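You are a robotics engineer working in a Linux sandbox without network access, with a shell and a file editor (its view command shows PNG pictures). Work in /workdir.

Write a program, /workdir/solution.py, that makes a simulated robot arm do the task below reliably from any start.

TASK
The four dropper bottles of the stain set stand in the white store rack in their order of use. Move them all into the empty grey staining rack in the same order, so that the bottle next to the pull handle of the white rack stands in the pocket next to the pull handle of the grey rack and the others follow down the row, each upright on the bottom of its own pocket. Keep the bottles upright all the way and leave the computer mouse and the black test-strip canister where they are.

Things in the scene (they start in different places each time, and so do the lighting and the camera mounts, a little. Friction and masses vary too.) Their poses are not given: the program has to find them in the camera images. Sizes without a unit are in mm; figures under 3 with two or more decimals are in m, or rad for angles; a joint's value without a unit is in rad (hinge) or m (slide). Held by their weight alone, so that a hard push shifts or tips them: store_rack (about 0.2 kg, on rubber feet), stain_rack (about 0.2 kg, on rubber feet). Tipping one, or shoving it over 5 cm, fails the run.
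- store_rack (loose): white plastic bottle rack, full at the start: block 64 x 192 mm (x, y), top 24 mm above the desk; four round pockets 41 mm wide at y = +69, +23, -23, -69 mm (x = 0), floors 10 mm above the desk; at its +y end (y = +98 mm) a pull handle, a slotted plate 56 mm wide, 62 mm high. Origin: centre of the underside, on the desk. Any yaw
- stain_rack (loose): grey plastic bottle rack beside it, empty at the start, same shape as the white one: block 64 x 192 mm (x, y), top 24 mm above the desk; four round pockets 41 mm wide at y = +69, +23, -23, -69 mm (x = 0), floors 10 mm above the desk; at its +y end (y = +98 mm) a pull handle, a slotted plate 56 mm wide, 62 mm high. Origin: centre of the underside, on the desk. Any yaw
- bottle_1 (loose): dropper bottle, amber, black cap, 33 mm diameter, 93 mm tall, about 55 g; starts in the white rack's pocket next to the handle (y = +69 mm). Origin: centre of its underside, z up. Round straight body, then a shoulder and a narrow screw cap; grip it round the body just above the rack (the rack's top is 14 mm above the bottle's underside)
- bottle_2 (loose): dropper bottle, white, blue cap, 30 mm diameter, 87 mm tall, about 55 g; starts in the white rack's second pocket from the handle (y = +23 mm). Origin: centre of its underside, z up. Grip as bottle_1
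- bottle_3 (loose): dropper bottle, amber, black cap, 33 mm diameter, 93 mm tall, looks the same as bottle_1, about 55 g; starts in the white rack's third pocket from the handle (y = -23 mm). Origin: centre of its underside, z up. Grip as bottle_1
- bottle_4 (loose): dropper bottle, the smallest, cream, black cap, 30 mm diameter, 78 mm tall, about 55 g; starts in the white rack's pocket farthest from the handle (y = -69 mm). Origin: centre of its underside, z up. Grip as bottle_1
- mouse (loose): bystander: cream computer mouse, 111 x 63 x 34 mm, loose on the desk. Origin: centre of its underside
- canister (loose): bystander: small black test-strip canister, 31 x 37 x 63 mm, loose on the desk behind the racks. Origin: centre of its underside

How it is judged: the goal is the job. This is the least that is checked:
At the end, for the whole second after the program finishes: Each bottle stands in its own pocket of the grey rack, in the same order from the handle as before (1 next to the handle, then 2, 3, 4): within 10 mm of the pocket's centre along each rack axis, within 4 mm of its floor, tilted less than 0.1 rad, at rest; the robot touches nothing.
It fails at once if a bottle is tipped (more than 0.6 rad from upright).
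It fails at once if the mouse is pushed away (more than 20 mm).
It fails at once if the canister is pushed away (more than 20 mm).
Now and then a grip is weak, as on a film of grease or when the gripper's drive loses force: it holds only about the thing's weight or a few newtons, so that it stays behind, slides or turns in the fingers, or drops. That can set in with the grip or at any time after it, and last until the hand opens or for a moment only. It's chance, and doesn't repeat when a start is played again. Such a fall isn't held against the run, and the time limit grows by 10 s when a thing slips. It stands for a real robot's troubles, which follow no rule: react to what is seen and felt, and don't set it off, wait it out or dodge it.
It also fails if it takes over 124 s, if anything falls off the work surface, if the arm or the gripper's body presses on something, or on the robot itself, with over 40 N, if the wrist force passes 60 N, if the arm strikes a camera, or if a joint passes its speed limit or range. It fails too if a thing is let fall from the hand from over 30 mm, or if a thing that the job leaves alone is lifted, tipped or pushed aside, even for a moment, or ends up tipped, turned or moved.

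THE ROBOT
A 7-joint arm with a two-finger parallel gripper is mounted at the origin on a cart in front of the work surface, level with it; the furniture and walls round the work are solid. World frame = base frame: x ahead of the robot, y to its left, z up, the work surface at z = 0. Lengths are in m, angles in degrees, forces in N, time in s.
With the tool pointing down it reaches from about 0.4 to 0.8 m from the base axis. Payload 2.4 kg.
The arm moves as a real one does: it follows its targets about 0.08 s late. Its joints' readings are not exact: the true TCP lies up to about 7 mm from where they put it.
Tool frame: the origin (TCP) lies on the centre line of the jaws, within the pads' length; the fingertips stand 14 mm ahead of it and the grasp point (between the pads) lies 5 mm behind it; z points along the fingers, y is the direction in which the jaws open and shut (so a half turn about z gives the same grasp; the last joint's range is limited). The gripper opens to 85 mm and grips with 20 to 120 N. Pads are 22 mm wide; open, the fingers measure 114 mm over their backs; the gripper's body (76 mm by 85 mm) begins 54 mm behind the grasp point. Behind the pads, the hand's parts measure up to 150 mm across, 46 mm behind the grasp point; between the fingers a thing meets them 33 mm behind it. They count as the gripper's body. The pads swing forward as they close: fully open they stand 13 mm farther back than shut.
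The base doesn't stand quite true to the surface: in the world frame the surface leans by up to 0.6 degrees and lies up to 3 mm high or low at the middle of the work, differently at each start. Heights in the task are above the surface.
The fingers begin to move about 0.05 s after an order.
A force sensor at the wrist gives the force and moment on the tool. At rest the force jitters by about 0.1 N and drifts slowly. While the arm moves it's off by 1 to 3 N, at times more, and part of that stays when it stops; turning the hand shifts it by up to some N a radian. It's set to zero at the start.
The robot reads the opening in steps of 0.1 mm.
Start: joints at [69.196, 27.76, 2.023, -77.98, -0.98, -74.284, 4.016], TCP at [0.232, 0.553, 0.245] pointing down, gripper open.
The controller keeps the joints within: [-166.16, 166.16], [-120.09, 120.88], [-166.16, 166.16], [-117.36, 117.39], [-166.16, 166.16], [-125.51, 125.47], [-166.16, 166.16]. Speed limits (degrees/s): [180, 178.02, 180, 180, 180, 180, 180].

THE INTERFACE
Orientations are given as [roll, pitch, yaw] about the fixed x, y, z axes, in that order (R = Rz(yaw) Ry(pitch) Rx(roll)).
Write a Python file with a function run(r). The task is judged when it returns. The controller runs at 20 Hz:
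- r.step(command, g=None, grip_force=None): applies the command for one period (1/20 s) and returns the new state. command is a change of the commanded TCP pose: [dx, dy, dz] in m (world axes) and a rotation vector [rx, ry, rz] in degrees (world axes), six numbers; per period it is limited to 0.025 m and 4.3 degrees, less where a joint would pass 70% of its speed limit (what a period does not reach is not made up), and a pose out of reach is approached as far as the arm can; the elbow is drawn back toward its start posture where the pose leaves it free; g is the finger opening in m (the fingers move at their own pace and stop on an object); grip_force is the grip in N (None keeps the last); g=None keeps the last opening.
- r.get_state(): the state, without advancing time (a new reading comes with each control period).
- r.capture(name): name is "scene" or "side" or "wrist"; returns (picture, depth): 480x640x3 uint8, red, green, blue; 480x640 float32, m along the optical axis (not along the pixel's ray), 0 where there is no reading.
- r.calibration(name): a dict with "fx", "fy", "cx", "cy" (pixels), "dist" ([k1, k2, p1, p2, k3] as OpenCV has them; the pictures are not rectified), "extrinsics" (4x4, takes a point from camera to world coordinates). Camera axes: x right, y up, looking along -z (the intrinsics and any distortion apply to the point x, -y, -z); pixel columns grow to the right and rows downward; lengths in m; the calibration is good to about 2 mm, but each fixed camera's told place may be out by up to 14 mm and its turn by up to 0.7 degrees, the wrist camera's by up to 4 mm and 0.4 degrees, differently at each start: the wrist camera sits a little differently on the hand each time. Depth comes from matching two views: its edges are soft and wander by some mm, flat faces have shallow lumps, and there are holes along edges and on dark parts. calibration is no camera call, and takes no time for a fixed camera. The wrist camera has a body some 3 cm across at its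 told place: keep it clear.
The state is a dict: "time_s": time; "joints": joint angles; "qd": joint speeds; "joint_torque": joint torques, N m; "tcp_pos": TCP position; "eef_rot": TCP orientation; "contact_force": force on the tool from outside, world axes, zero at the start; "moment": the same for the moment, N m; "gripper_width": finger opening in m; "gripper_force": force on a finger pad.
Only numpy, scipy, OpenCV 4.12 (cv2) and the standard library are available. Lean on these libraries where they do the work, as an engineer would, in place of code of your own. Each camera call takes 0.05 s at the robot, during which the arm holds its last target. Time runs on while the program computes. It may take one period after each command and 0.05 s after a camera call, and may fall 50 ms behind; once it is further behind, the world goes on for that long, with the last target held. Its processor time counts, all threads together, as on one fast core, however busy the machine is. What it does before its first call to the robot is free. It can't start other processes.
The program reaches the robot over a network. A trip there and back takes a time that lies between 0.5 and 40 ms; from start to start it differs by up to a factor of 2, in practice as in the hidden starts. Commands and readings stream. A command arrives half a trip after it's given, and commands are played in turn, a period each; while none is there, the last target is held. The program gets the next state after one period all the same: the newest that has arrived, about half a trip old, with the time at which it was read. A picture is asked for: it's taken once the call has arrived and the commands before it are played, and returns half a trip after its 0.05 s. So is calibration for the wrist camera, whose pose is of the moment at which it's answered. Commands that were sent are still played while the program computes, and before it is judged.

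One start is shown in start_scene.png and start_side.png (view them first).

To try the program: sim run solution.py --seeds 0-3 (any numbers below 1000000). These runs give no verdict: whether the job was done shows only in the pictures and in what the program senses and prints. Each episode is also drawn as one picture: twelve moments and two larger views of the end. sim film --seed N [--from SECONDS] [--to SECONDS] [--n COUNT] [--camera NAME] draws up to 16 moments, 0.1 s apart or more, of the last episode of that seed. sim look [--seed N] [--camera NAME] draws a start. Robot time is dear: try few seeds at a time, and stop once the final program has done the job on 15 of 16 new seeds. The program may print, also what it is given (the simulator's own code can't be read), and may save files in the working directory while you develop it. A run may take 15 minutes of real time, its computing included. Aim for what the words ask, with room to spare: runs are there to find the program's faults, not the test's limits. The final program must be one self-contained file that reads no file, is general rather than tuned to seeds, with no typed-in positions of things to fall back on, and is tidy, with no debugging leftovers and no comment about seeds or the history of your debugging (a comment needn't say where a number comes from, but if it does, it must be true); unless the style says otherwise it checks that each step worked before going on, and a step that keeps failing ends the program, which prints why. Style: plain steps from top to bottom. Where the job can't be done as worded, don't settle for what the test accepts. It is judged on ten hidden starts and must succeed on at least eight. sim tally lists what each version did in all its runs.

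View /workdir/start_scene.png

View /workdir/start_side.png

```bash
cd /workdir; ls -la; sim --help; nproc; python3 -c "import cv2,scipy,numpy;print(cv2.__version__,scipy.__version__,numpy.__version__)"; python3 -c "import matplotlib"
```

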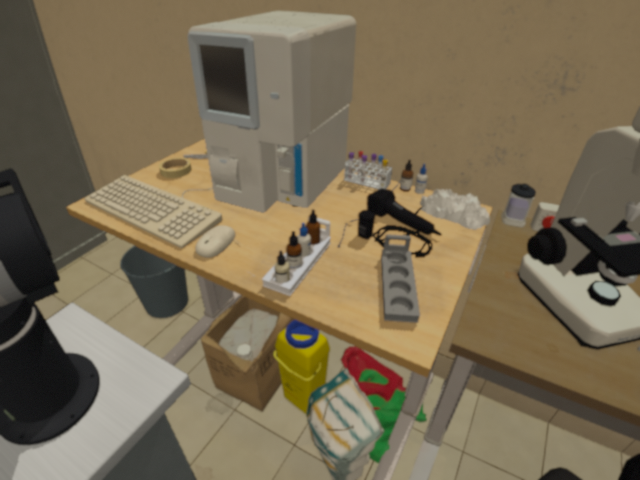

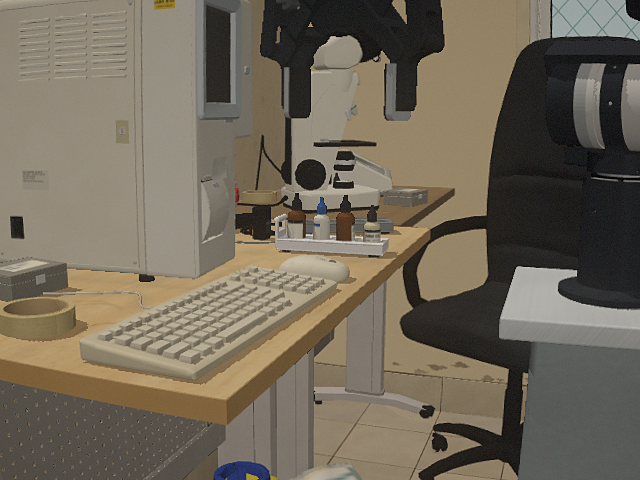

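```text
total 836
drwxr-xr-x  3 agent agent   4096 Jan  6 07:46 .
drwxr-xr-x 23 root  root    4096 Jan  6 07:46 ..
drwxr-xr-x  2 agent agent   4096 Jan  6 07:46 pics
-rw-r--r--  1 agent agent 349435 Jan  1  1970 start_scene.png
-rw-r--r--  1 agent agent 491003 Jan  1  1970 start_side.png
usage: sim [-h] {run,look,film,tally} ...

positional arguments:
  {run,look,film,tally}

options:
  -h, --help            show this help message and exit
4
4.12.0 1.16.1 2.3.5
Traceback (most recent call last):
  File "<string>", line 1, in <module>
    import matplotlib
ModuleNotFoundError: No module named 'matplotlib'
```

```bash
cd /workdir; for c in run look film tally; do sim $c --help; done; ls pics; sim look --seed 1; sim look --seed 2 --camera scene; sim look --seed 1 --camera wrist
```

```text
usage: sim run [-h] [--seeds SEEDS] [--film] program

positional arguments:
  program

options:
  -h, --help     show this help message and exit
  --seeds SEEDS
  --film
usage: sim look [-h] [--seed SEED] [--camera CAMERA]

options:
  -h, --help       show this help message and exit
  --seed SEED
  --camera CAMERA
usage: sim film [-h] [--seed SEED] [--from START] [--to STOP] [--n N]
                [--camera CAMERA]

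options:
  -h, --help       show this help message and exit
  --seed SEED
  --from START
  --to STOP
  --n N
  --camera CAMERA
usage: sim tally [-h] [program]

positional arguments:
  program

options:
  -h, --help  show this help message and exit
picture: /workdir/pics/look_1.png
picture: /workdir/pics/look_2.png
picture: /workdir/pics/look_3.png
```

View /workdir/pics/look_1.png

View /workdir/pics/look_2.png

View /workdir/pics/look_3.png

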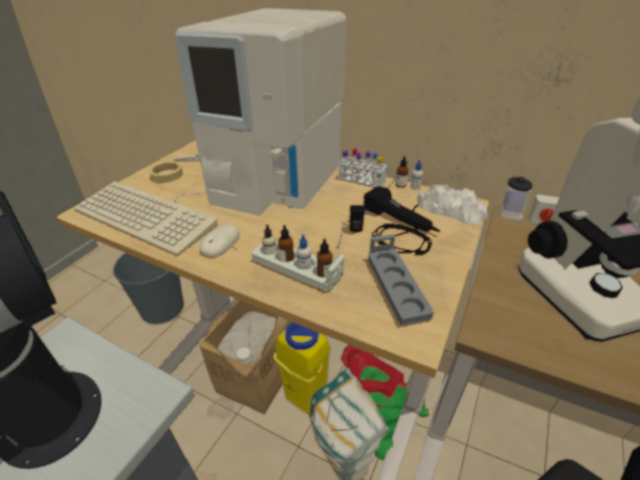

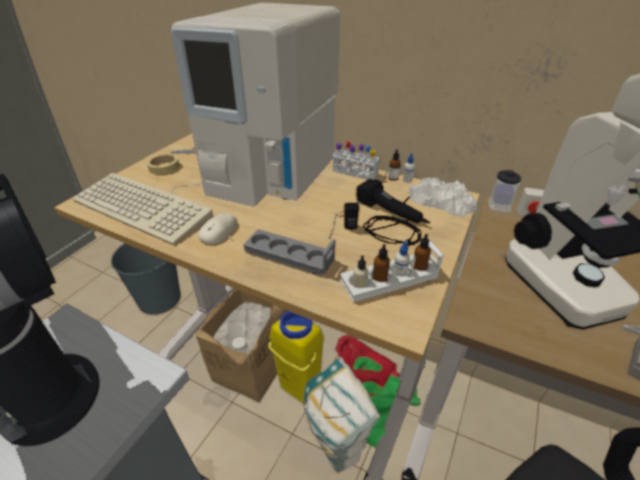

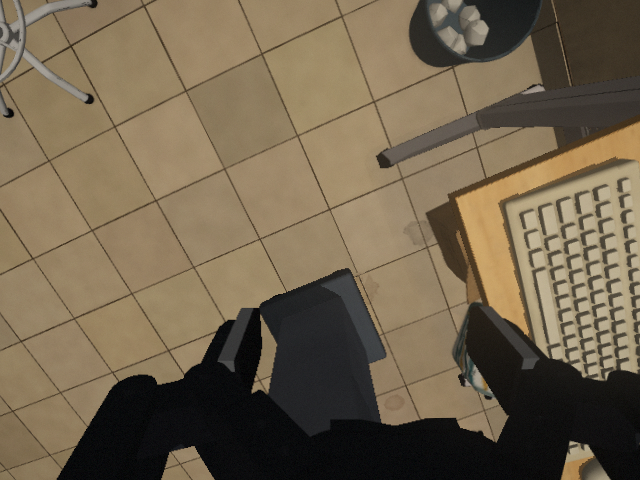

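```bash
cd /workdir; mkdir -p dev; cat > dev/p0.py <<'E'
import numpy as np, pickle, time
def run(r):
    np.set_printoptions(precision=4,suppress=True)
    s=r.get_state(); print(s)
    out={'s':s}
    for n in ['scene','side','wrist']:
        c=r.calibration(n); print(n,c)
        out[n]=(r.capture(n),c)
    pickle.dump(out,open('/workdir/dev/p0_%d.pkl'%int(time.time()*1000),'wb'))
E
sim run dev/p0.py --seeds 0-3; ls dev
```

```text
seed 0: ran (1.58 s)
  peaks (forces smoothed over 0.04 s; joint_speed as a share of its limit): {'wrist_N': 0.02, 'joint_speed': 0.0}
  printed:
    {'time_s': 0.0, 'joints': array([ 69.1962,  27.8185,   2.0268, -78.0288,  -0.9745, -74.284 ,
             4.0166]), 'qd': array([-0.1373, -0.0562, -0.1105, -0.0317,  0.0602,  0.2334,  0.0269]), 'joint_torque': array([ -0.0799, -35.1824,  -1.6033,  14.2107,  -0.6356,  -0.0042,
             0.0281]), 'tcp_pos': array([0.2317, 0.553 , 0.2443]), 'eef_rot': array([-179.9998,    0.1146,   67.2732]), 'contact_force': array([0., 0., 0.]), 'moment': array([-0.0041, -0.0026, -0.0061]), 'gripper_force': 0.0, 'gripper_width': 0.085384}
    scene {'fx': 388.895685265003, 'fy': 388.895685265003, 'cx': 322.90611516341704, 'cy': 238.42142617220998, 'dist': array([-0.0764,  0.    ,  0.    ,  0.    ,  0.    ]), 'extrinsics': array([[ 0.4355,  0.5614, -0.7037, -0.0741],
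           [-0.8994,  0.2385, -0.3663, -0.5289],
           [-0.0378,  0.7924,  0.6088,  0.5516],
           [ 0.    ,  0.    ,  0.    ,  1.    ]])}
    side {'fx': 725.92504026705, 'fy': 725.92504026705, 'cx': 315.52079929546204, 'cy': 231.35258610277066, 'dist': array([-0.2376,  0.    ,  0.    ,  0.    ,  0.    ]), 'extrinsics': array([[-0.9427,  0.0401, -0.3311,  0.0801],
           [-0.3333, -0.1494,  0.9309,  1.0283],
           [-0.0121,  0.988 ,  0.1543,  0.2375],
           [ 0.    ,  0.    ,  0.    ,  1.    ]])}
    wrist {'fx': 356.8155294904333, 'fy': 356.8155294904333, 'cx': 322.4471672138831, 'cy': 238.59575928561304, 'dist': array([-0.0465,  0.    ,  0.    ,  0.    ,  0.    ]), 'extrinsics': array([[ 0.9225,  0.368 ,  0.1168,  0.2423],
           [-0.3861,  0.8793,  0.279 ,  0.6317],
           [-0.0001, -0.3024,  0.9532,  0.373 ],
           [ 0.    ,  0.    ,  0.    ,  1.    ]])}
seed 1: ran (1.59 s)
  peaks (forces smoothed over 0.04 s; joint_speed as a share of its limit): {'wrist_N': 0.03, 'joint_speed': 0.0}
  printed:
    {'time_s': 0.0, 'joints': array([ 69.1973,  27.761 ,   2.0268, -78.0292,  -0.9744, -74.2842,
             4.0164]), 'qd': array([-0.1179, -0.0121,  0.1534,  0.1301,  0.0657,  0.0898,  0.0592]), 'joint_torque': array([ -0.3163, -38.9758,  -1.6447,  14.3103,  -0.6216,   0.0292,
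             0.0276]), 'tcp_pos': array([0.2317, 0.5531, 0.2449]), 'eef_rot': array([-179.9978,    0.0578,   67.2744]), 'contact_force': array([0., 0., 0.]), 'moment': array([ 0.006 , -0.0138,  0.0041]), 'gripper_force': 0.0, 'gripper_width': 0.085384}
    scene {'fx': 388.895685265003, 'fy': 388.895685265003, 'cx': 322.90611516341704, 'cy': 238.42142617220998, 'dist': array([-0.0764,  0.    ,  0.    ,  0.    ,  0.    ]), 'extrinsics': array([[ 0.4537,  0.5439, -0.706 , -0.05  ],
           [-0.8911,  0.2681, -0.3661, -0.5048],
           [-0.0098,  0.7952,  0.6063,  0.5505],
           [ 0.    ,  0.    ,  0.    ,  1.    ]])}
    side {'fx': 725.92504026705, 'fy': 725.92504026705, 'cx': 315.52079929546204, 'cy': 231.35258610277066, 'dist': array([-0.2376,  0.    ,  0.    ,  0.    ,  0.    ]), 'extrinsics': array([[-0.9496,  0.0561, -0.3085,  0.0999],
           [-0.3135, -0.1593,  0.9361,  1.0339],
           [ 0.0034,  0.9856,  0.1688,  0.2548],
           [ 0.    ,  0.    ,  0.    ,  1.    ]])}
    wrist {'fx': 356.8155294904333, 'fy': 356.8155294904333, 'cx': 322.4471672138831, 'cy': 238.59575928561304, 'dist': array([-0.0465,  0.    ,  0.    ,  0.    ,  0.    ]), 'extrinsics': array([[ 0.9225,  0.3681,  0.1165,  0.2423],
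           [-0.3861,  0.8796,  0.2781,  0.6316],
           [-0.0001, -0.3015,  0.9535,  0.3737],
           [ 0.    ,  0.    ,  0.    ,  1.    ]])}
seed 2: ran (1.61 s)
  peaks (forces smoothed over 0.04 s; joint_speed as a share of its limit): {'wrist_N': 0.02, 'joint_speed': 0.0}
  printed:
    {'time_s': 0.0, 'joints': array([ 69.1963,  27.8187,   2.0267, -77.9826,  -0.9746, -74.2837,
             4.0165]), 'qd': array([ 0.0857,  0.0491,  0.0742, -0.0991,  0.0814,  0.0883,  0.0012]), 'joint_torque': array([ -0.0246, -35.247 ,  -1.6212,  16.5911,  -0.624 ,  -0.0038,
            -0.0049]), 'tcp_pos': array([0.2318, 0.5534, 0.2446]), 'eef_rot': array([-179.997 ,    0.0684,   67.2725]), 'contact_force': array([0., 0., 0.]), 'moment': array([ 0.0015,  0.0079, -0.0043]), 'gripper_force': 0.0, 'gripper_width': 0.085384}
    scene {'fx': 388.895685265003, 'fy': 388.895685265003, 'cx': 322.90611516341704, 'cy': 238.42142617220998, 'dist': array([-0.0764,  0.    ,  0.    ,  0.    ,  0.    ]), 'extrinsics': array([[ 0.452 ,  0.5449, -0.7063, -0.0824],
           [-0.892 ,  0.2676, -0.3644, -0.5235],
           [-0.0095,  0.7947,  0.607 ,  0.5474],
           [ 0.    ,  0.    ,  0.    ,  1.    ]])}
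    side {'fx': 725.92504026705, 'fy': 725.92504026705, 'cx': 315.52079929546204, 'cy': 231.35258610277066, 'dist': array([-0.2376,  0.    ,  0.    ,  0.    ,  0.    ]), 'extrinsics': array([[-0.9411,  0.0223, -0.3374,  0.1047],
           [-0.3364, -0.1628,  0.9276,  1.0318],
           [-0.0343,  0.9864,  0.1607,  0.2558],
           [ 0.    ,  0.    ,  0.    ,  1.    ]])}
    wrist {'fx': 356.8155294904333, 'fy': 356.8155294904333, 'cx': 322.4471672138831, 'cy': 238.59575928561304, 'dist': array([-0.0465,  0.    ,  0.    ,  0.    ,  0.    ]), 'extrinsics': array([[ 0.9225,  0.3681,  0.1166,  0.2424],
           [-0.3861,  0.8795,  0.2782,  0.6319],
           [-0.0001, -0.3016,  0.9534,  0.3734],
           [ 0.    ,  0.    ,  0.    ,  1.    ]])}
seed 3: ran (1.59 s)
  peaks (forces smoothed over 0.04 s; joint_speed as a share of its limit): {'wrist_N': 0.01, 'joint_speed': 0.0}
  printed:
    {'time_s': 0.0, 'joints': array([ 69.1949,  27.8186,   2.0262, -78.0288,  -0.9745, -74.2839,
             4.0165]), 'qd': array([ 0.0178,  0.0638, -0.0263, -0.1057,  0.0157, -0.1038,  0.005 ]), 'joint_torque': array([  0.3189, -35.201 ,  -1.4614,  14.1749,  -0.6062,   0.0146,
             0.0339]), 'tcp_pos': array([0.2317, 0.553 , 0.2443]), 'eef_rot': array([179.9999,   0.1146,  67.2714]), 'contact_force': array([0., 0., 0.]), 'moment': array([-0.004 , -0.0056, -0.0085]), 'gripper_force': 0.0, 'gripper_width': 0.085384}
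    scene {'fx': 388.895685265003, 'fy': 388.895685265003, 'cx': 322.90611516341704, 'cy': 238.42142617220998, 'dist': array([-0.0764,  0.    ,  0.    ,  0.    ,  0.    ]), 'extrinsics': array([[ 0.4911,  0.5096, -0.7065, -0.0747],
           [-0.8707,  0.3123, -0.38  , -0.5078],
           [ 0.0269,  0.8018,  0.597 ,  0.5469],
           [ 0.    ,  0.    ,  0.    ,  1.    ]])}
    side {'fx': 725.92504026705, 'fy': 725.92504026705, 'cx': 315.52079929546204, 'cy': 231.35258610277066, 'dist': array([-0.2376,  0.    ,  0.    ,  0.    ,  0.    ]), 'extrinsics': array([[-0.9367,  0.0701, -0.343 ,  0.077 ],
           [-0.3496, -0.1361,  0.927 ,  1.034 ],
           [ 0.0184,  0.9882,  0.152 ,  0.2434],
           [ 0.    ,  0.    ,  0.    ,  1.    ]])}
    wrist {'fx': 356.8155294904333, 'fy': 356.8155294904333, 'cx': 322.4471672138831, 'cy': 238.59575928561304, 'dist': array([-0.0465,  0.    ,  0.    ,  0.    ,  0.    ]), 'extrinsics': array([[ 0.9224,  0.368 ,  0.1168,  0.2424],
           [-0.3861,  0.8793,  0.279 ,  0.6317],
           [-0.0001, -0.3024,  0.9532,  0.373 ],
           [ 0.    ,  0.    ,  0.    ,  1.    ]])}
4 run
p0.py
p0_1799221672668.pkl
p0_1799221673142.pkl
p0_1799221673165.pkl
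p0_1799221673875.pkl
```

```bash
cd /workdir; cat > dev/lib.py <<'E'
import numpy as np, cv2, pickle, glob
np.set_printoptions(precision=4,suppress=True,linewidth=160)
def cloud(depth,c):
    K=np.array([[c['fx'],0,c['cx']],[0,c['fy'],c['cy']],[0,0,1]])
    uv=np.stack(np.meshgrid(np.arange(640),np.arange(480)),-1).reshape(-1,1,2).astype(np.float32)
    n=cv2.undistortPoints(uv,K,np.array(c['dist'])).reshape(480,640,2)
    P=np.stack([n[...,0]*depth,-n[...,1]*depth,-depth],-1)
    T=np.array(c['extrinsics'])
    return P@T[:3,:3].T+T[:3,3]
def top(P,img,ok,x0=0.2,x1=1.0,y0=-0.5,y1=0.6,res=0.002,zmax=0.12):
    H=int((x1-x0)/res);W=int((y1-y0)/res)
    p=P[ok];c=img[ok]
    i=((x1-p[:,0])/res).astype(int);j=((y1-p[:,1])/res).astype(int)
    m=(i>=0)&(i<H)&(j>=0)&(j<W)&(p[:,2]>-0.03)
    o=np.argsort(p[m,2]);i=i[m][o];j=j[m][o]
    C=np.zeros((H,W,3),np.uint8);Z=np.full((H,W),-1.0)
    C[i,j]=c[m][o];Z[i,j]=p[m,2][o]
    Zc=cv2.applyColorMap(np.clip((Z+0.01)/(zmax+0.01)*255,0,255).astype(np.uint8),cv2.COLORMAP_TURBO);Zc[Z<-0.5]=0
    return C[...,::-1],Zc
E
cat > dev/v0.py <<'E'
from lib import *
rows=[]
for f in sorted(glob.glob('p0_*.pkl')):
    d=pickle.load(open(f,'rb'))
    (img,dep),c=d['scene']
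    P=cloud(dep,c)
    C,Z=top(P,img,dep>0,res=0.003,x0=0.25,x1=1.05,y0=-0.55,y1=0.65)
    Zi=cv2.applyColorMap(np.clip((P[...,2]+0.01)/0.13*255,0,255).astype(np.uint8),cv2.COLORMAP_TURBO);Zi[dep==0]=0
    rows.append(np.hstack([C,Z,Zi[110:110+C.shape[0],130:530]]))
cv2.imwrite('a.png',np.vstack(rows))
E
cd dev; python3 v0.py
```

View /workdir/dev/a.png

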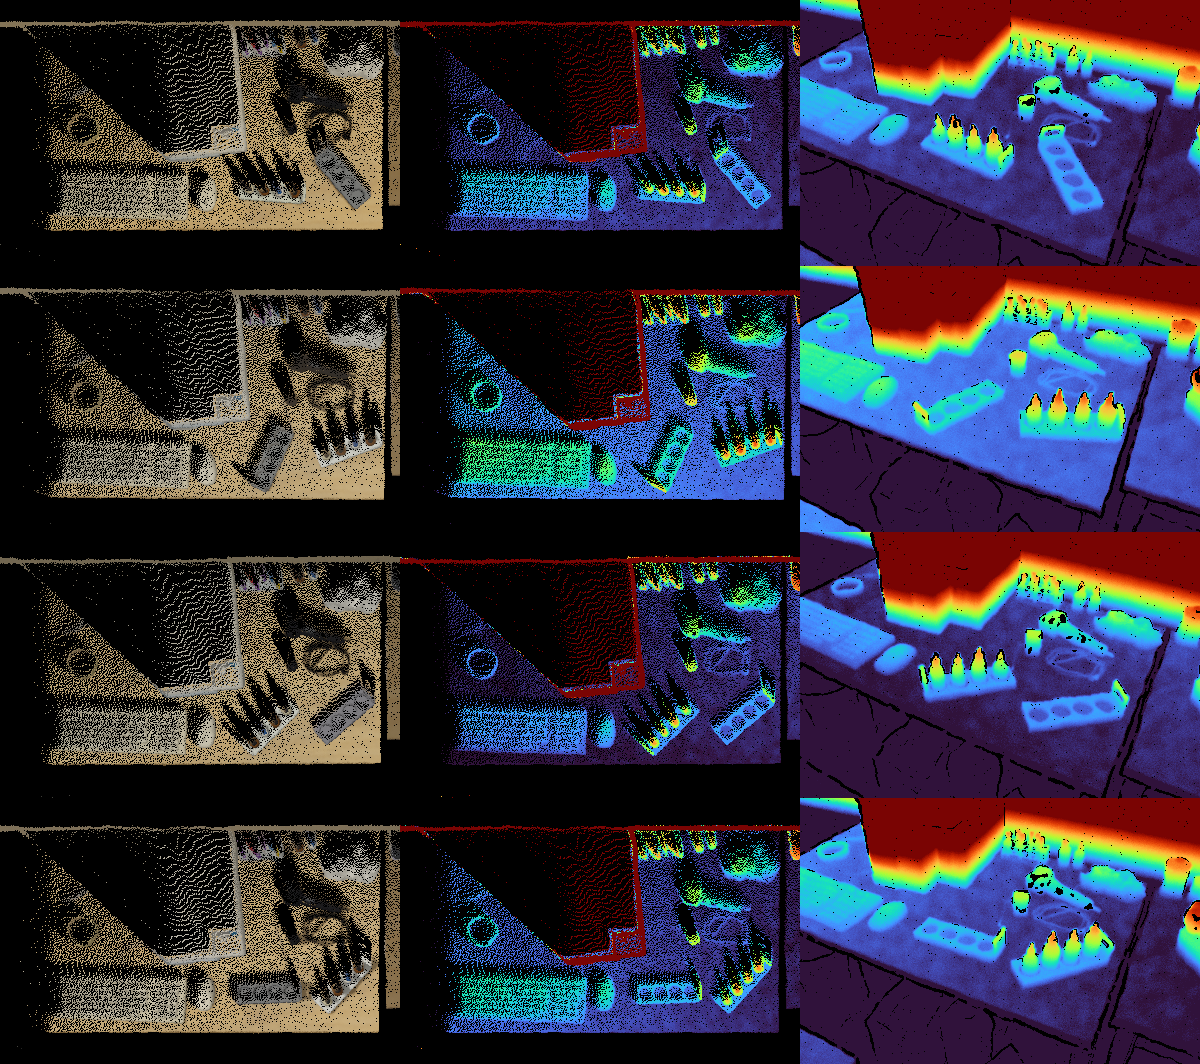

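```bash
cd /workdir; cat > dev/p1.py <<'E'
import numpy as np, pickle, time
from scipy.spatial.transform import Rotation as Rot
def run(r):
    np.set_printoptions(precision=4,suppress=True)
    log=[];shots=[]
    def step(c,**k):
        s=r.step(c,**k);log.append((np.array(c),s));return s
    def move(p,yaw,v=0.3,w=70,settle=8):
        s=r.get_state()
        d=np.array(p)-s['tcp_pos']
        rv=(Rot.from_euler('xyz',[180,0,0],degrees=True)*Rot.from_euler('xyz',[*s['eef_rot'][:2],0],degrees=True).inv()).as_rotvec(degrees=True)
        dy=yaw-s['eef_rot'][2]
        n=int(max(np.linalg.norm(d)/v,abs(dy)/w,0.3)*1.5*20)
        u=np.diff((1-np.cos(np.linspace(0,np.pi,n+1)))/2)
        for a in u: step([*(d*a),0,0,dy*a])
        for _ in range(settle): s=step([0]*6)
        print(round(s['time_s'],2),s['tcp_pos']-p,s['eef_rot'],s['joints'],s['contact_force'])
    def shot(n):
        t=time.process_time()
        im=r.capture(n);c=r.calibration(n);shots.append((n,im,c,r.get_state()))
    shot('scene');shot('wrist');shot('side')
    move([0.36,0.25,0.245],35,settle=0)
    move([0.41,0.0,0.245],0,settle=0)
    move([0.46,-0.27,0.22],0);shot('wrist');shot('scene');shot('side')
    move([0.46,-0.20,0.15],-90);shot('wrist');shot('side')
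    move([0.46,-0.36,0.15],0);shot('wrist');shot('side')
    for g in (0.06,0.033,0.0):
        for i in range(14): s=step([0]*6,g=g); 
        print(s['gripper_width'],s['gripper_force'])
        shot('wrist');shot('side')
    move([0.46,-0.33,0.15],90);shot('wrist');shot('side')
    pickle.dump((shots,log),open('/workdir/dev/p1_%d.pkl'%int(time.time()*1000),'wb'))
E
sim run dev/p1.py --seeds 0-1; ls dev pics
```

```text
seed 0: ran (16.75 s, 0.07 s of it while the program computed)
  peaks (forces smoothed over 0.04 s; joint_speed as a share of its limit): {'wrist_N': 1.0, 'joint_speed': 0.43}
  printed:
    0.27 [-0.1283  0.303  -0.0007] [-179.9999    0.1145   67.2731] [ 69.1962  27.8186   2.0267 -78.0288  -0.9746 -74.2838   4.0166] [-0.0212 -0.0395 -0.0369]
    1.87 [-0.051   0.2531  0.0009] [179.9849   0.0165  35.2734] [  52.4914   11.2444  -14.5542 -101.683     3.0255  -67.4702    1.8054] [ 1.1631 -0.8108 -0.0434]
    4.87 [ 0.0021 -0.0011  0.0003] [-179.9614    0.0308   -0.2633] [-13.1176  26.0158 -18.8757 -87.3077   8.8114 -68.1857 -33.2027] [ 1.2086 -1.1667  0.0224]
    7.46 [-0.0002 -0.0004 -0.0001] [-179.9944    0.0062  -90.048 ] [ -3.0035  27.5828 -22.0213 -97.2166  11.8881 -57.5054  60.9055] [ 0.0206 -3.0885  0.0788]
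    9.96 [-0.0001 -0.0003 -0.    ] [179.9649   0.0071   0.0397] [-36.3308  30.4733   2.3342 -88.2233  -1.3867 -61.3173 -33.6581] [ 1.2459 -1.2601  0.1369]
    0.060008 0.0
    0.032968 0.0
    0.0 0.0
    15.17 [-0.0002  0.0001  0.0006] [179.9809   0.0435  90.0115] [ -41.0422   26.7907   12.0492  -93.8604   -6.2715  -59.9697 -117.0864] [-0.8508  0.1102  0.1728]
seed 1: ran (16.72 s)
  peaks (forces smoothed over 0.04 s; joint_speed as a share of its limit): {'wrist_N': 1.0, 'joint_speed': 0.43}
  printed:
    0.28 [-0.1283  0.3031 -0.0001] [-179.9978    0.0569   67.2743] [ 69.1973  27.76     2.0268 -78.0293  -0.9745 -74.2843   4.0164] [-0.0409 -0.0434 -0.1465]
    1.88 [-0.051   0.2531  0.0004] [179.9868   0.0109  35.2722] [  52.4915   11.2715  -14.5606 -101.7377    3.0377  -67.3843    1.7932] [-0.1787 -0.2976  0.494 ]
    4.88 [ 0.0022 -0.0011  0.0003] [-179.9614    0.0306   -0.2619] [-13.1138  26.0206 -18.8806 -87.3007   8.815  -68.1887 -33.205 ] [-1.0657  0.1318  0.121 ]
    7.47 [-0.0002 -0.0004 -0.0001] [-179.994     0.0059  -90.0478] [ -3.0007  27.5839 -22.0251 -97.2158  11.8902 -57.5056  60.9035] [-1.6133  1.2867  0.1908]
    9.97 [-0.0001 -0.0003 -0.    ] [179.9651   0.0074   0.0397] [-36.3297  30.4736   2.3327 -88.223   -1.3858 -61.3176 -33.6588] [-1.3005  0.0298 -0.0644]
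    0.060008 0.0
    0.032968 0.0
    0.0 0.0
    15.19 [-0.0002  0.0001  0.0006] [179.9815   0.043   90.0115] [ -41.0417   26.7911   12.0489  -93.8606   -6.2714  -59.9699 -117.0863] [ 0.3104  0.18   -0.0589]
seed 0 drawn, picture: /workdir/pics/film_6_0.png
seed 1 drawn, picture: /workdir/pics/film_6_1.png
2 run
dev:
a.png
lib.py
p0.py
p0_1799221672668.pkl
p0_1799221673142.pkl
p0_1799221673165.pkl
p0_1799221673875.pkl
p1.py
p1_1799221776897.pkl
p1_1799221777667.pkl
v0.py

pics:
film_6_0.png
film_6_1.png
look_1.png
look_2.png
look_3.png
```

```bash
cd /workdir/dev; cat > v1.py <<'E'
from lib import *
import sys
f=sorted(glob.glob('p1_*.pkl'))[int(sys.argv[1])]
shots,log=pickle.load(open(f,'rb'))
W=[s for s in shots if s[0]=='wrist'][1:]
rows=[]
for n,(img,dep),c,s in [W[0],W[1],W[2],W[4]]:
    P=cloud(dep,c)
    Zi=cv2.applyColorMap(np.clip((P[...,2]+0.01)/0.13*255,0,255).astype(np.uint8),cv2.COLORMAP_TURBO);Zi[dep==0]=0
    rows.append(np.hstack([img[...,::-1],Zi]))
cv2.imwrite('a.png',np.vstack(rows))
S=[s for s in shots if s[0]=='side']
cv2.imwrite('b.png',np.vstack([np.hstack([cv2.resize(s[1][0][40:280,200:520,::-1],None,fx=2,fy=2) for s in S[i:i+2]]) for i in (2,4,6)]))
E
python3 v1.py 0
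```

View /workdir/dev/a.png

View /workdir/dev/b.png

View /workdir/pics/film_6_0.png

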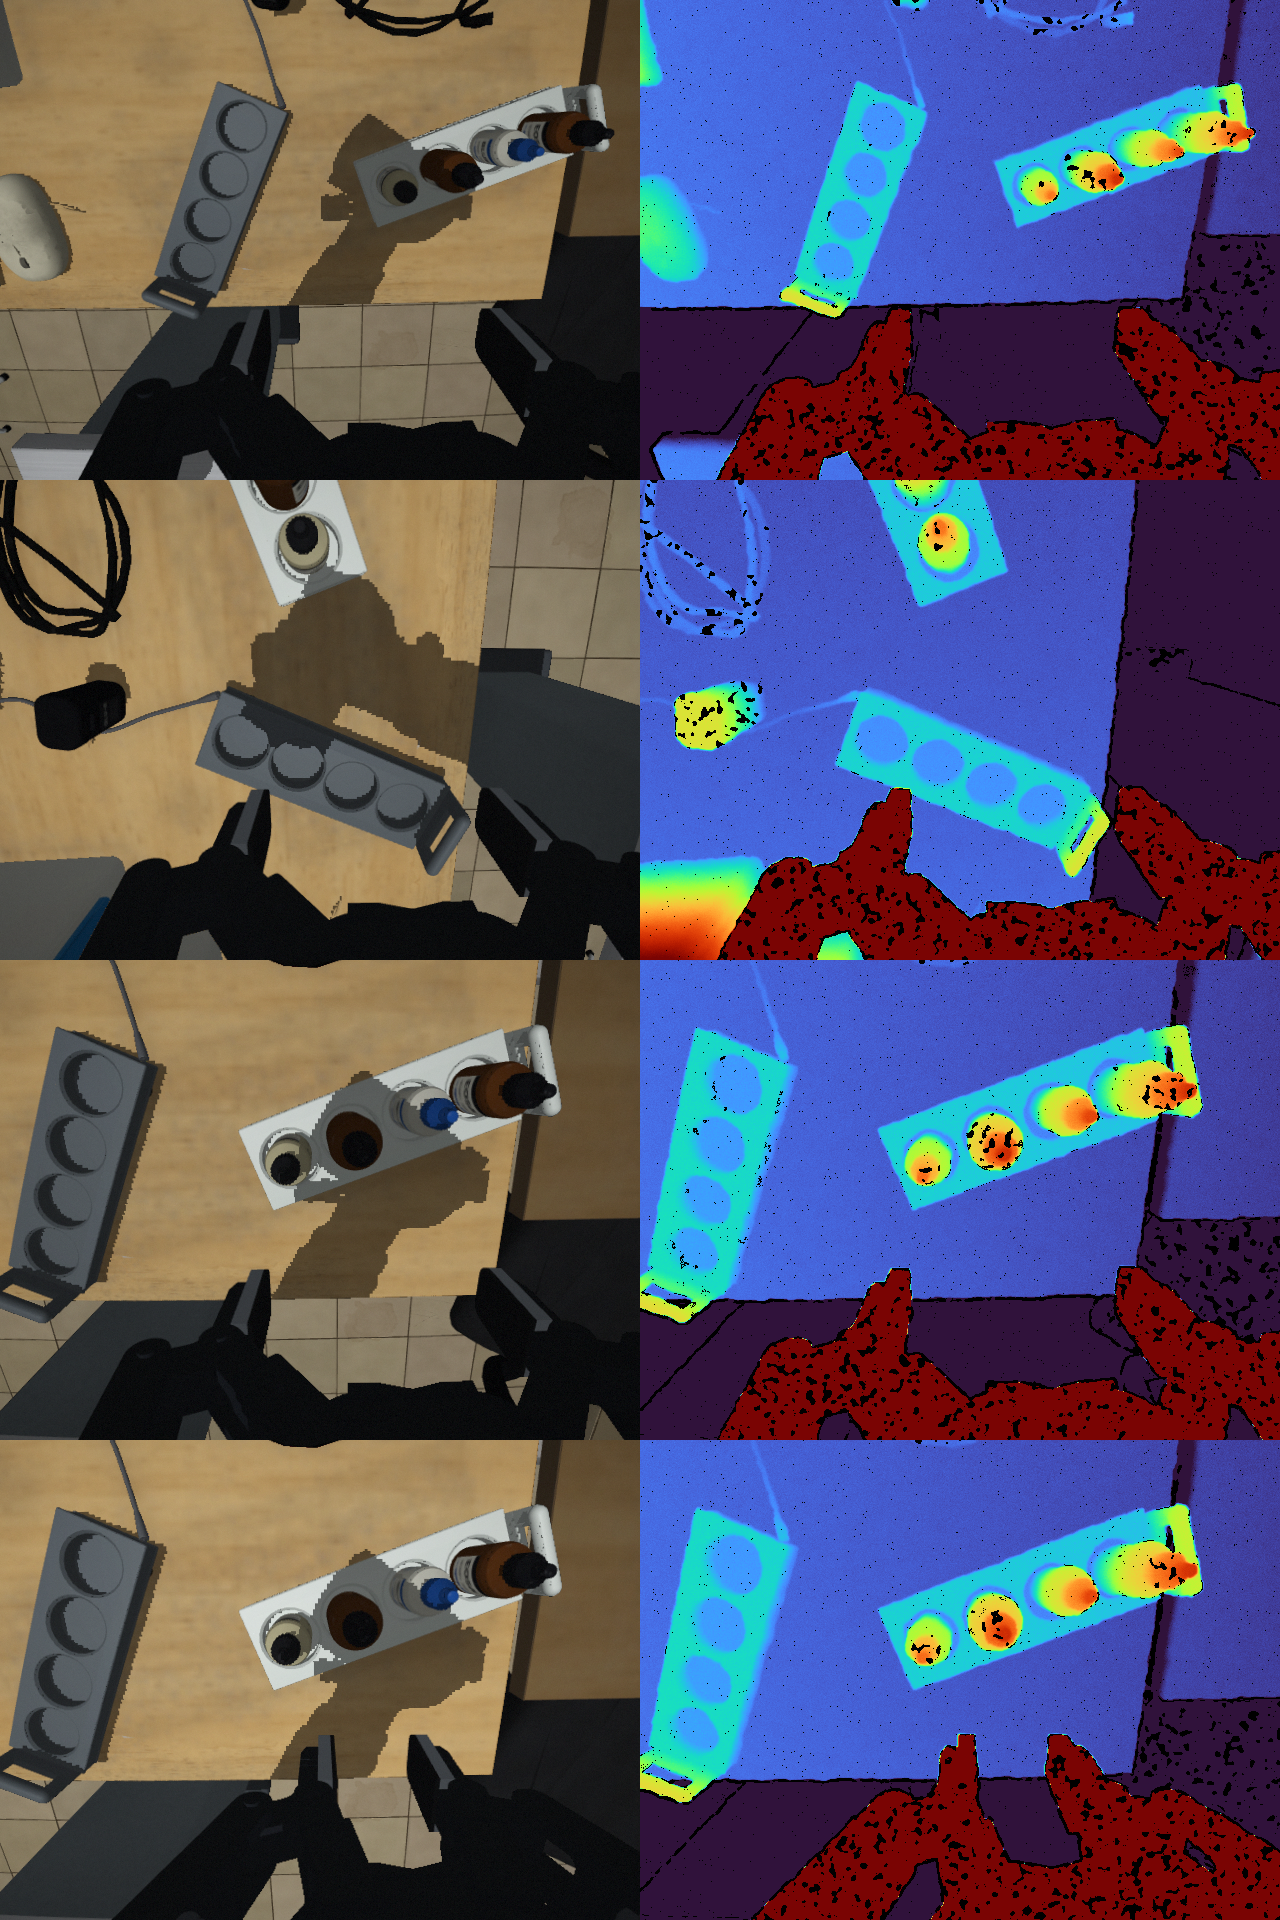

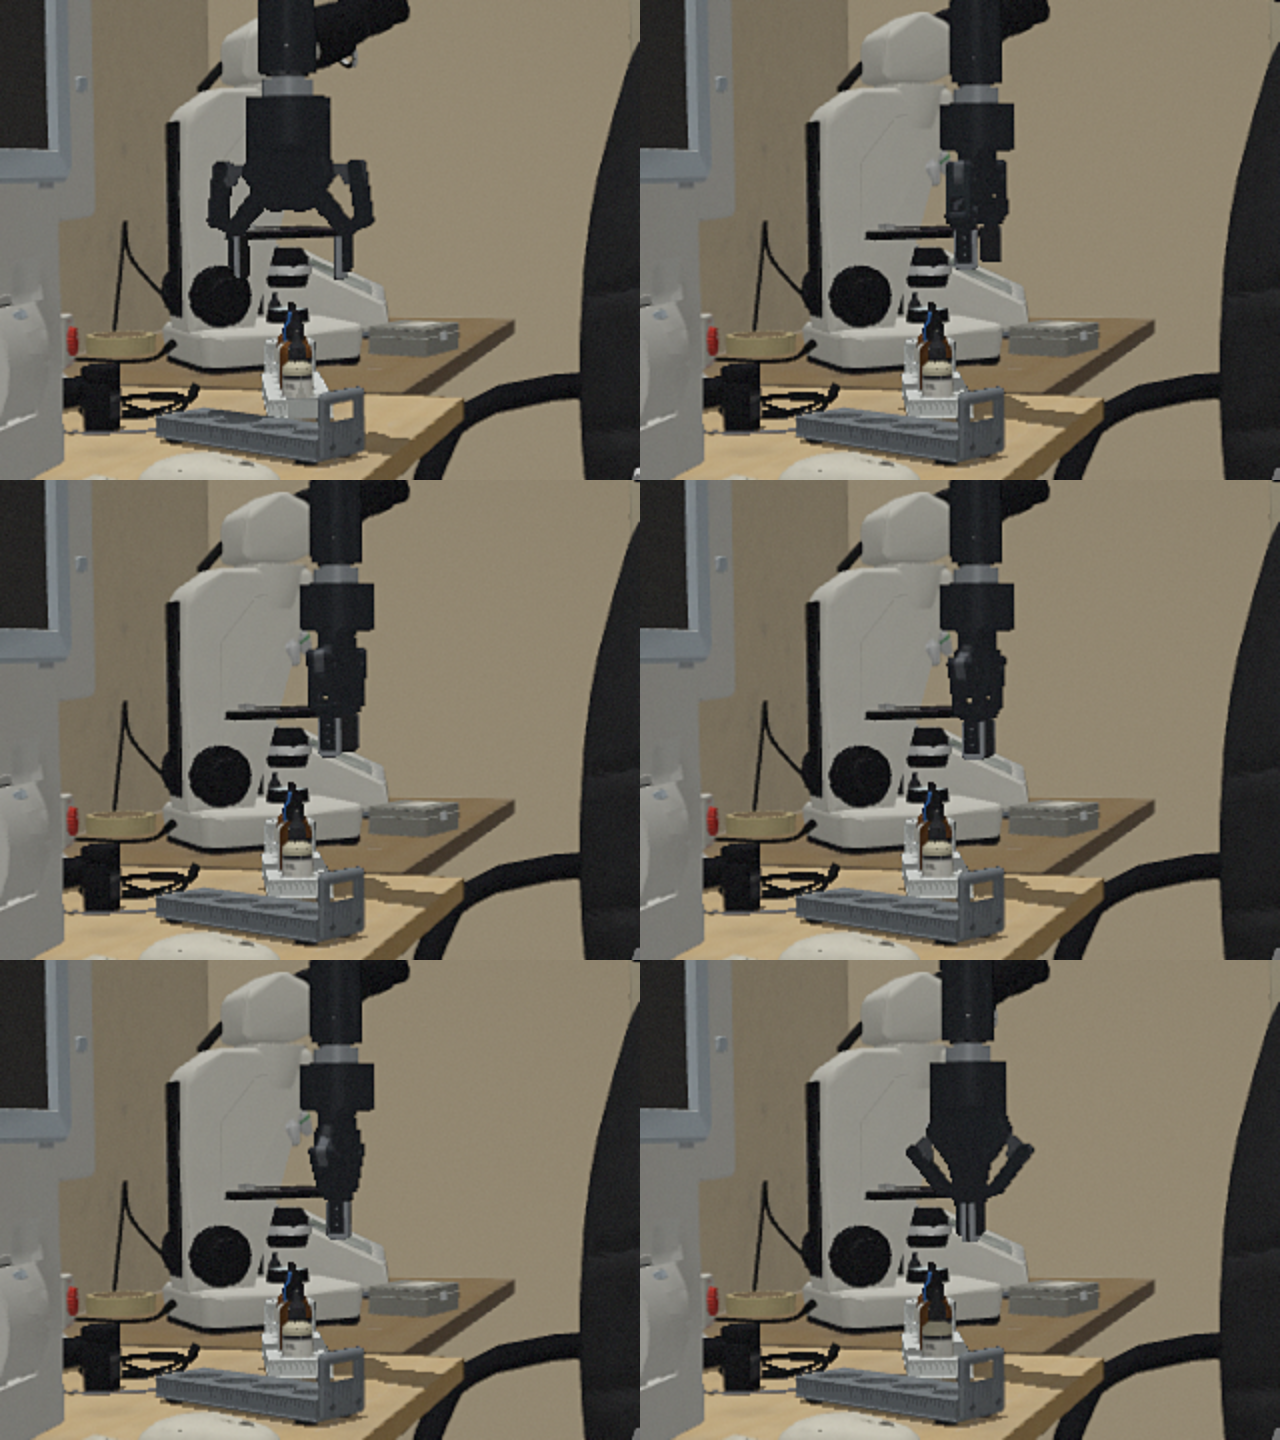

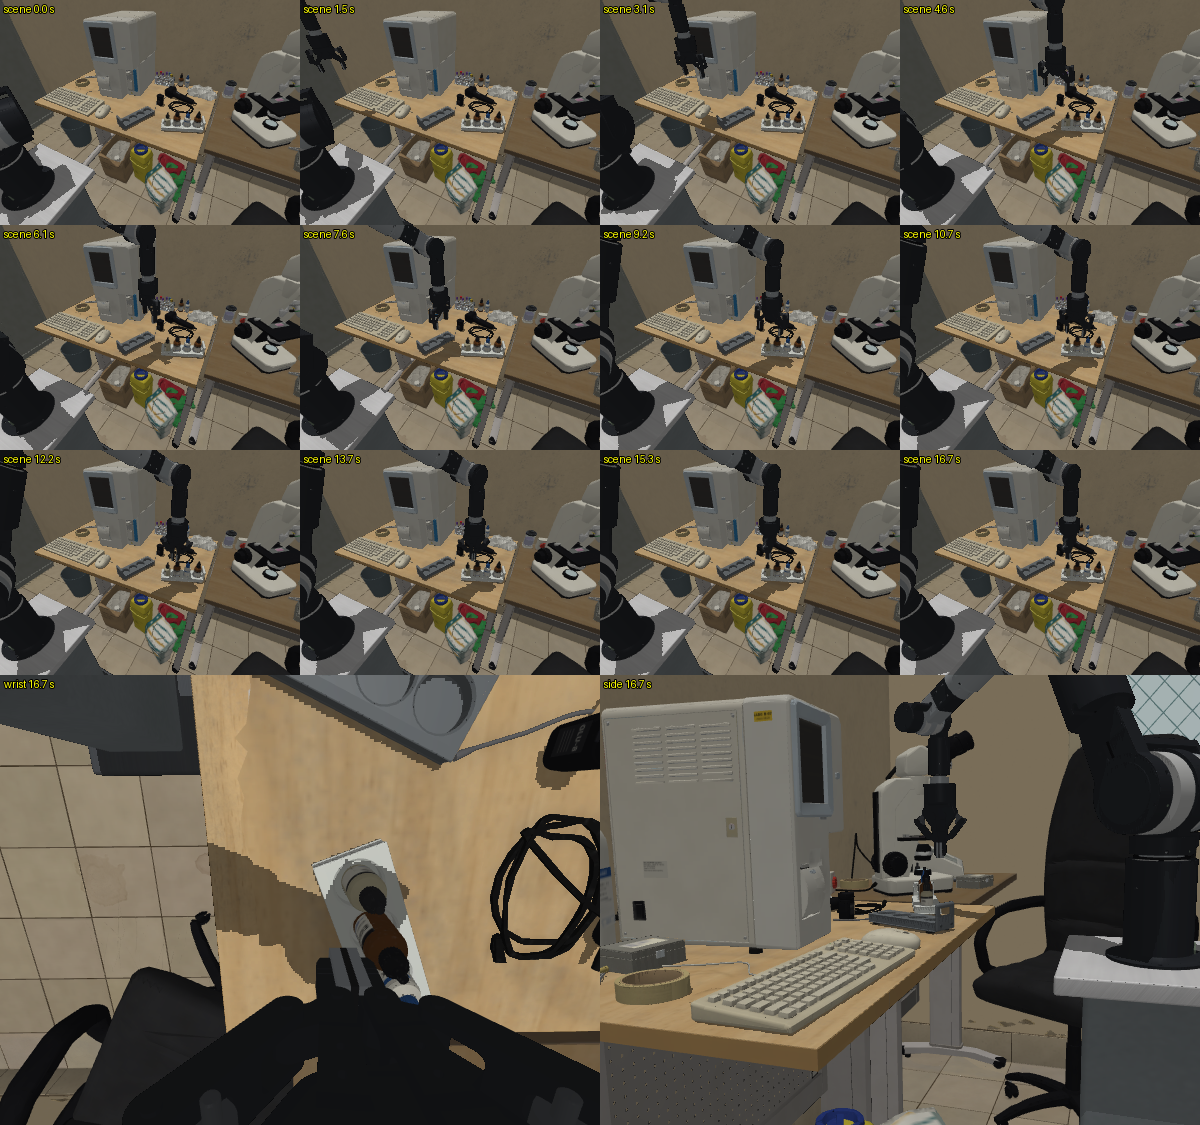

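```bash
cd /workdir/dev; cat >> lib.py <<'E'
from scipy.spatial.transform import Rotation as Rot
def toolT(s):
    T=np.eye(4);T[:3,:3]=Rot.from_euler('xyz',s['eef_rot'],degrees=True).as_matrix();T[:3,3]=s['tcp_pos'];return T
def scatter(xy,lim,size=(400,400),col=None,grid=0.01,im=None):
    (x0,x1),(y0,y1)=lim;W,H=size
    if im is None:
        im=np.full((H,W,3),255,np.uint8)
        for x in np.arange(np.ceil(x0/grid)*grid,x1,grid):
            u=int((x-x0)/(x1-x0)*W);cv2.line(im,(u,0),(u,H),(150,150,255) if abs(x)<1e-6 else (225,225,225),1);cv2.putText(im,'%d'%round(x*1000),(u,H-3),0,0.3,(0,0,0))
        for y in np.arange(np.ceil(y0/grid)*grid,y1,grid):
            v=int((y1-y)/(y1-y0)*H);cv2.line(im,(0,v),(W,v),(150,150,255) if abs(y)<1e-6 else (225,225,225),1);cv2.putText(im,'%d'%round(y*1000),(0,v),0,0.3,(0,0,0))
    u=((xy[:,0]-x0)/(x1-x0)*W).astype(int);v=((y1-xy[:,1])/(y1-y0)*H).astype(int)
    m=(u>=0)&(u<W)&(v>=0)&(v<H)
    im[v[m],u[m]]=(0,0,0) if col is None else (col[m] if np.ndim(col)==2 else col)
    return im
E
cat > v2.py <<'E'
from lib import *
rows=[]
for f in sorted(glob.glob('p1_*.pkl')):
  shots,log=pickle.load(open(f,'rb'))
  W=[s for s in shots if s[0]=='wrist']
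  for k in (3,5,6):
    n,(img,dep),c,s=W[k]
    X=np.linalg.inv(toolT(s))@c['extrinsics']
    print(X[:3].ravel())
    c2=dict(c,extrinsics=X);P=cloud(dep,c2)
    m=(dep>0)&(P[...,2]<0.03)
    p=P[m];col=np.clip(img[m][:,::-1].astype(int)*2,0,200)
    rows.append(np.hstack([scatter(p[:,[1,2]]*[1,-1],((-0.07,0.07),(-0.02,0.08)),(700,500),col),scatter(p[:,[0,2]]*[1,-1],((-0.03,0.04),(-0.02,0.08)),(350,500),col)]))
cv2.imwrite('a.png',np.hstack([np.vstack(rows[:3]),np.vstack(rows[3:])]))
E
python3 v2.py
```

View /workdir/dev/a.png

```text
[ 0.0003  0.9538  0.3005  0.0764  1.     -0.0003 -0.     -0.0205  0.0001  0.3005 -0.9538 -0.1288]
[ 0.0003  0.9538  0.3005  0.0764  1.     -0.0003 -0.     -0.0205  0.0001  0.3005 -0.9538 -0.1288]
[ 0.0003  0.9538  0.3005  0.0764  1.     -0.0003 -0.     -0.0205  0.0001  0.3005 -0.9538 -0.1288]
[ 0.0003  0.9538  0.3005  0.0764  1.     -0.0003 -0.     -0.0205  0.0001  0.3005 -0.9538 -0.1288]
[ 0.0003  0.9538  0.3005  0.0764  1.     -0.0003 -0.     -0.0205  0.0001  0.3005 -0.9538 -0.1288]
[ 0.0003  0.9538  0.3005  0.0764  1.     -0.0003 -0.     -0.0205  0.0001  0.3005 -0.9538 -0.1288]
```

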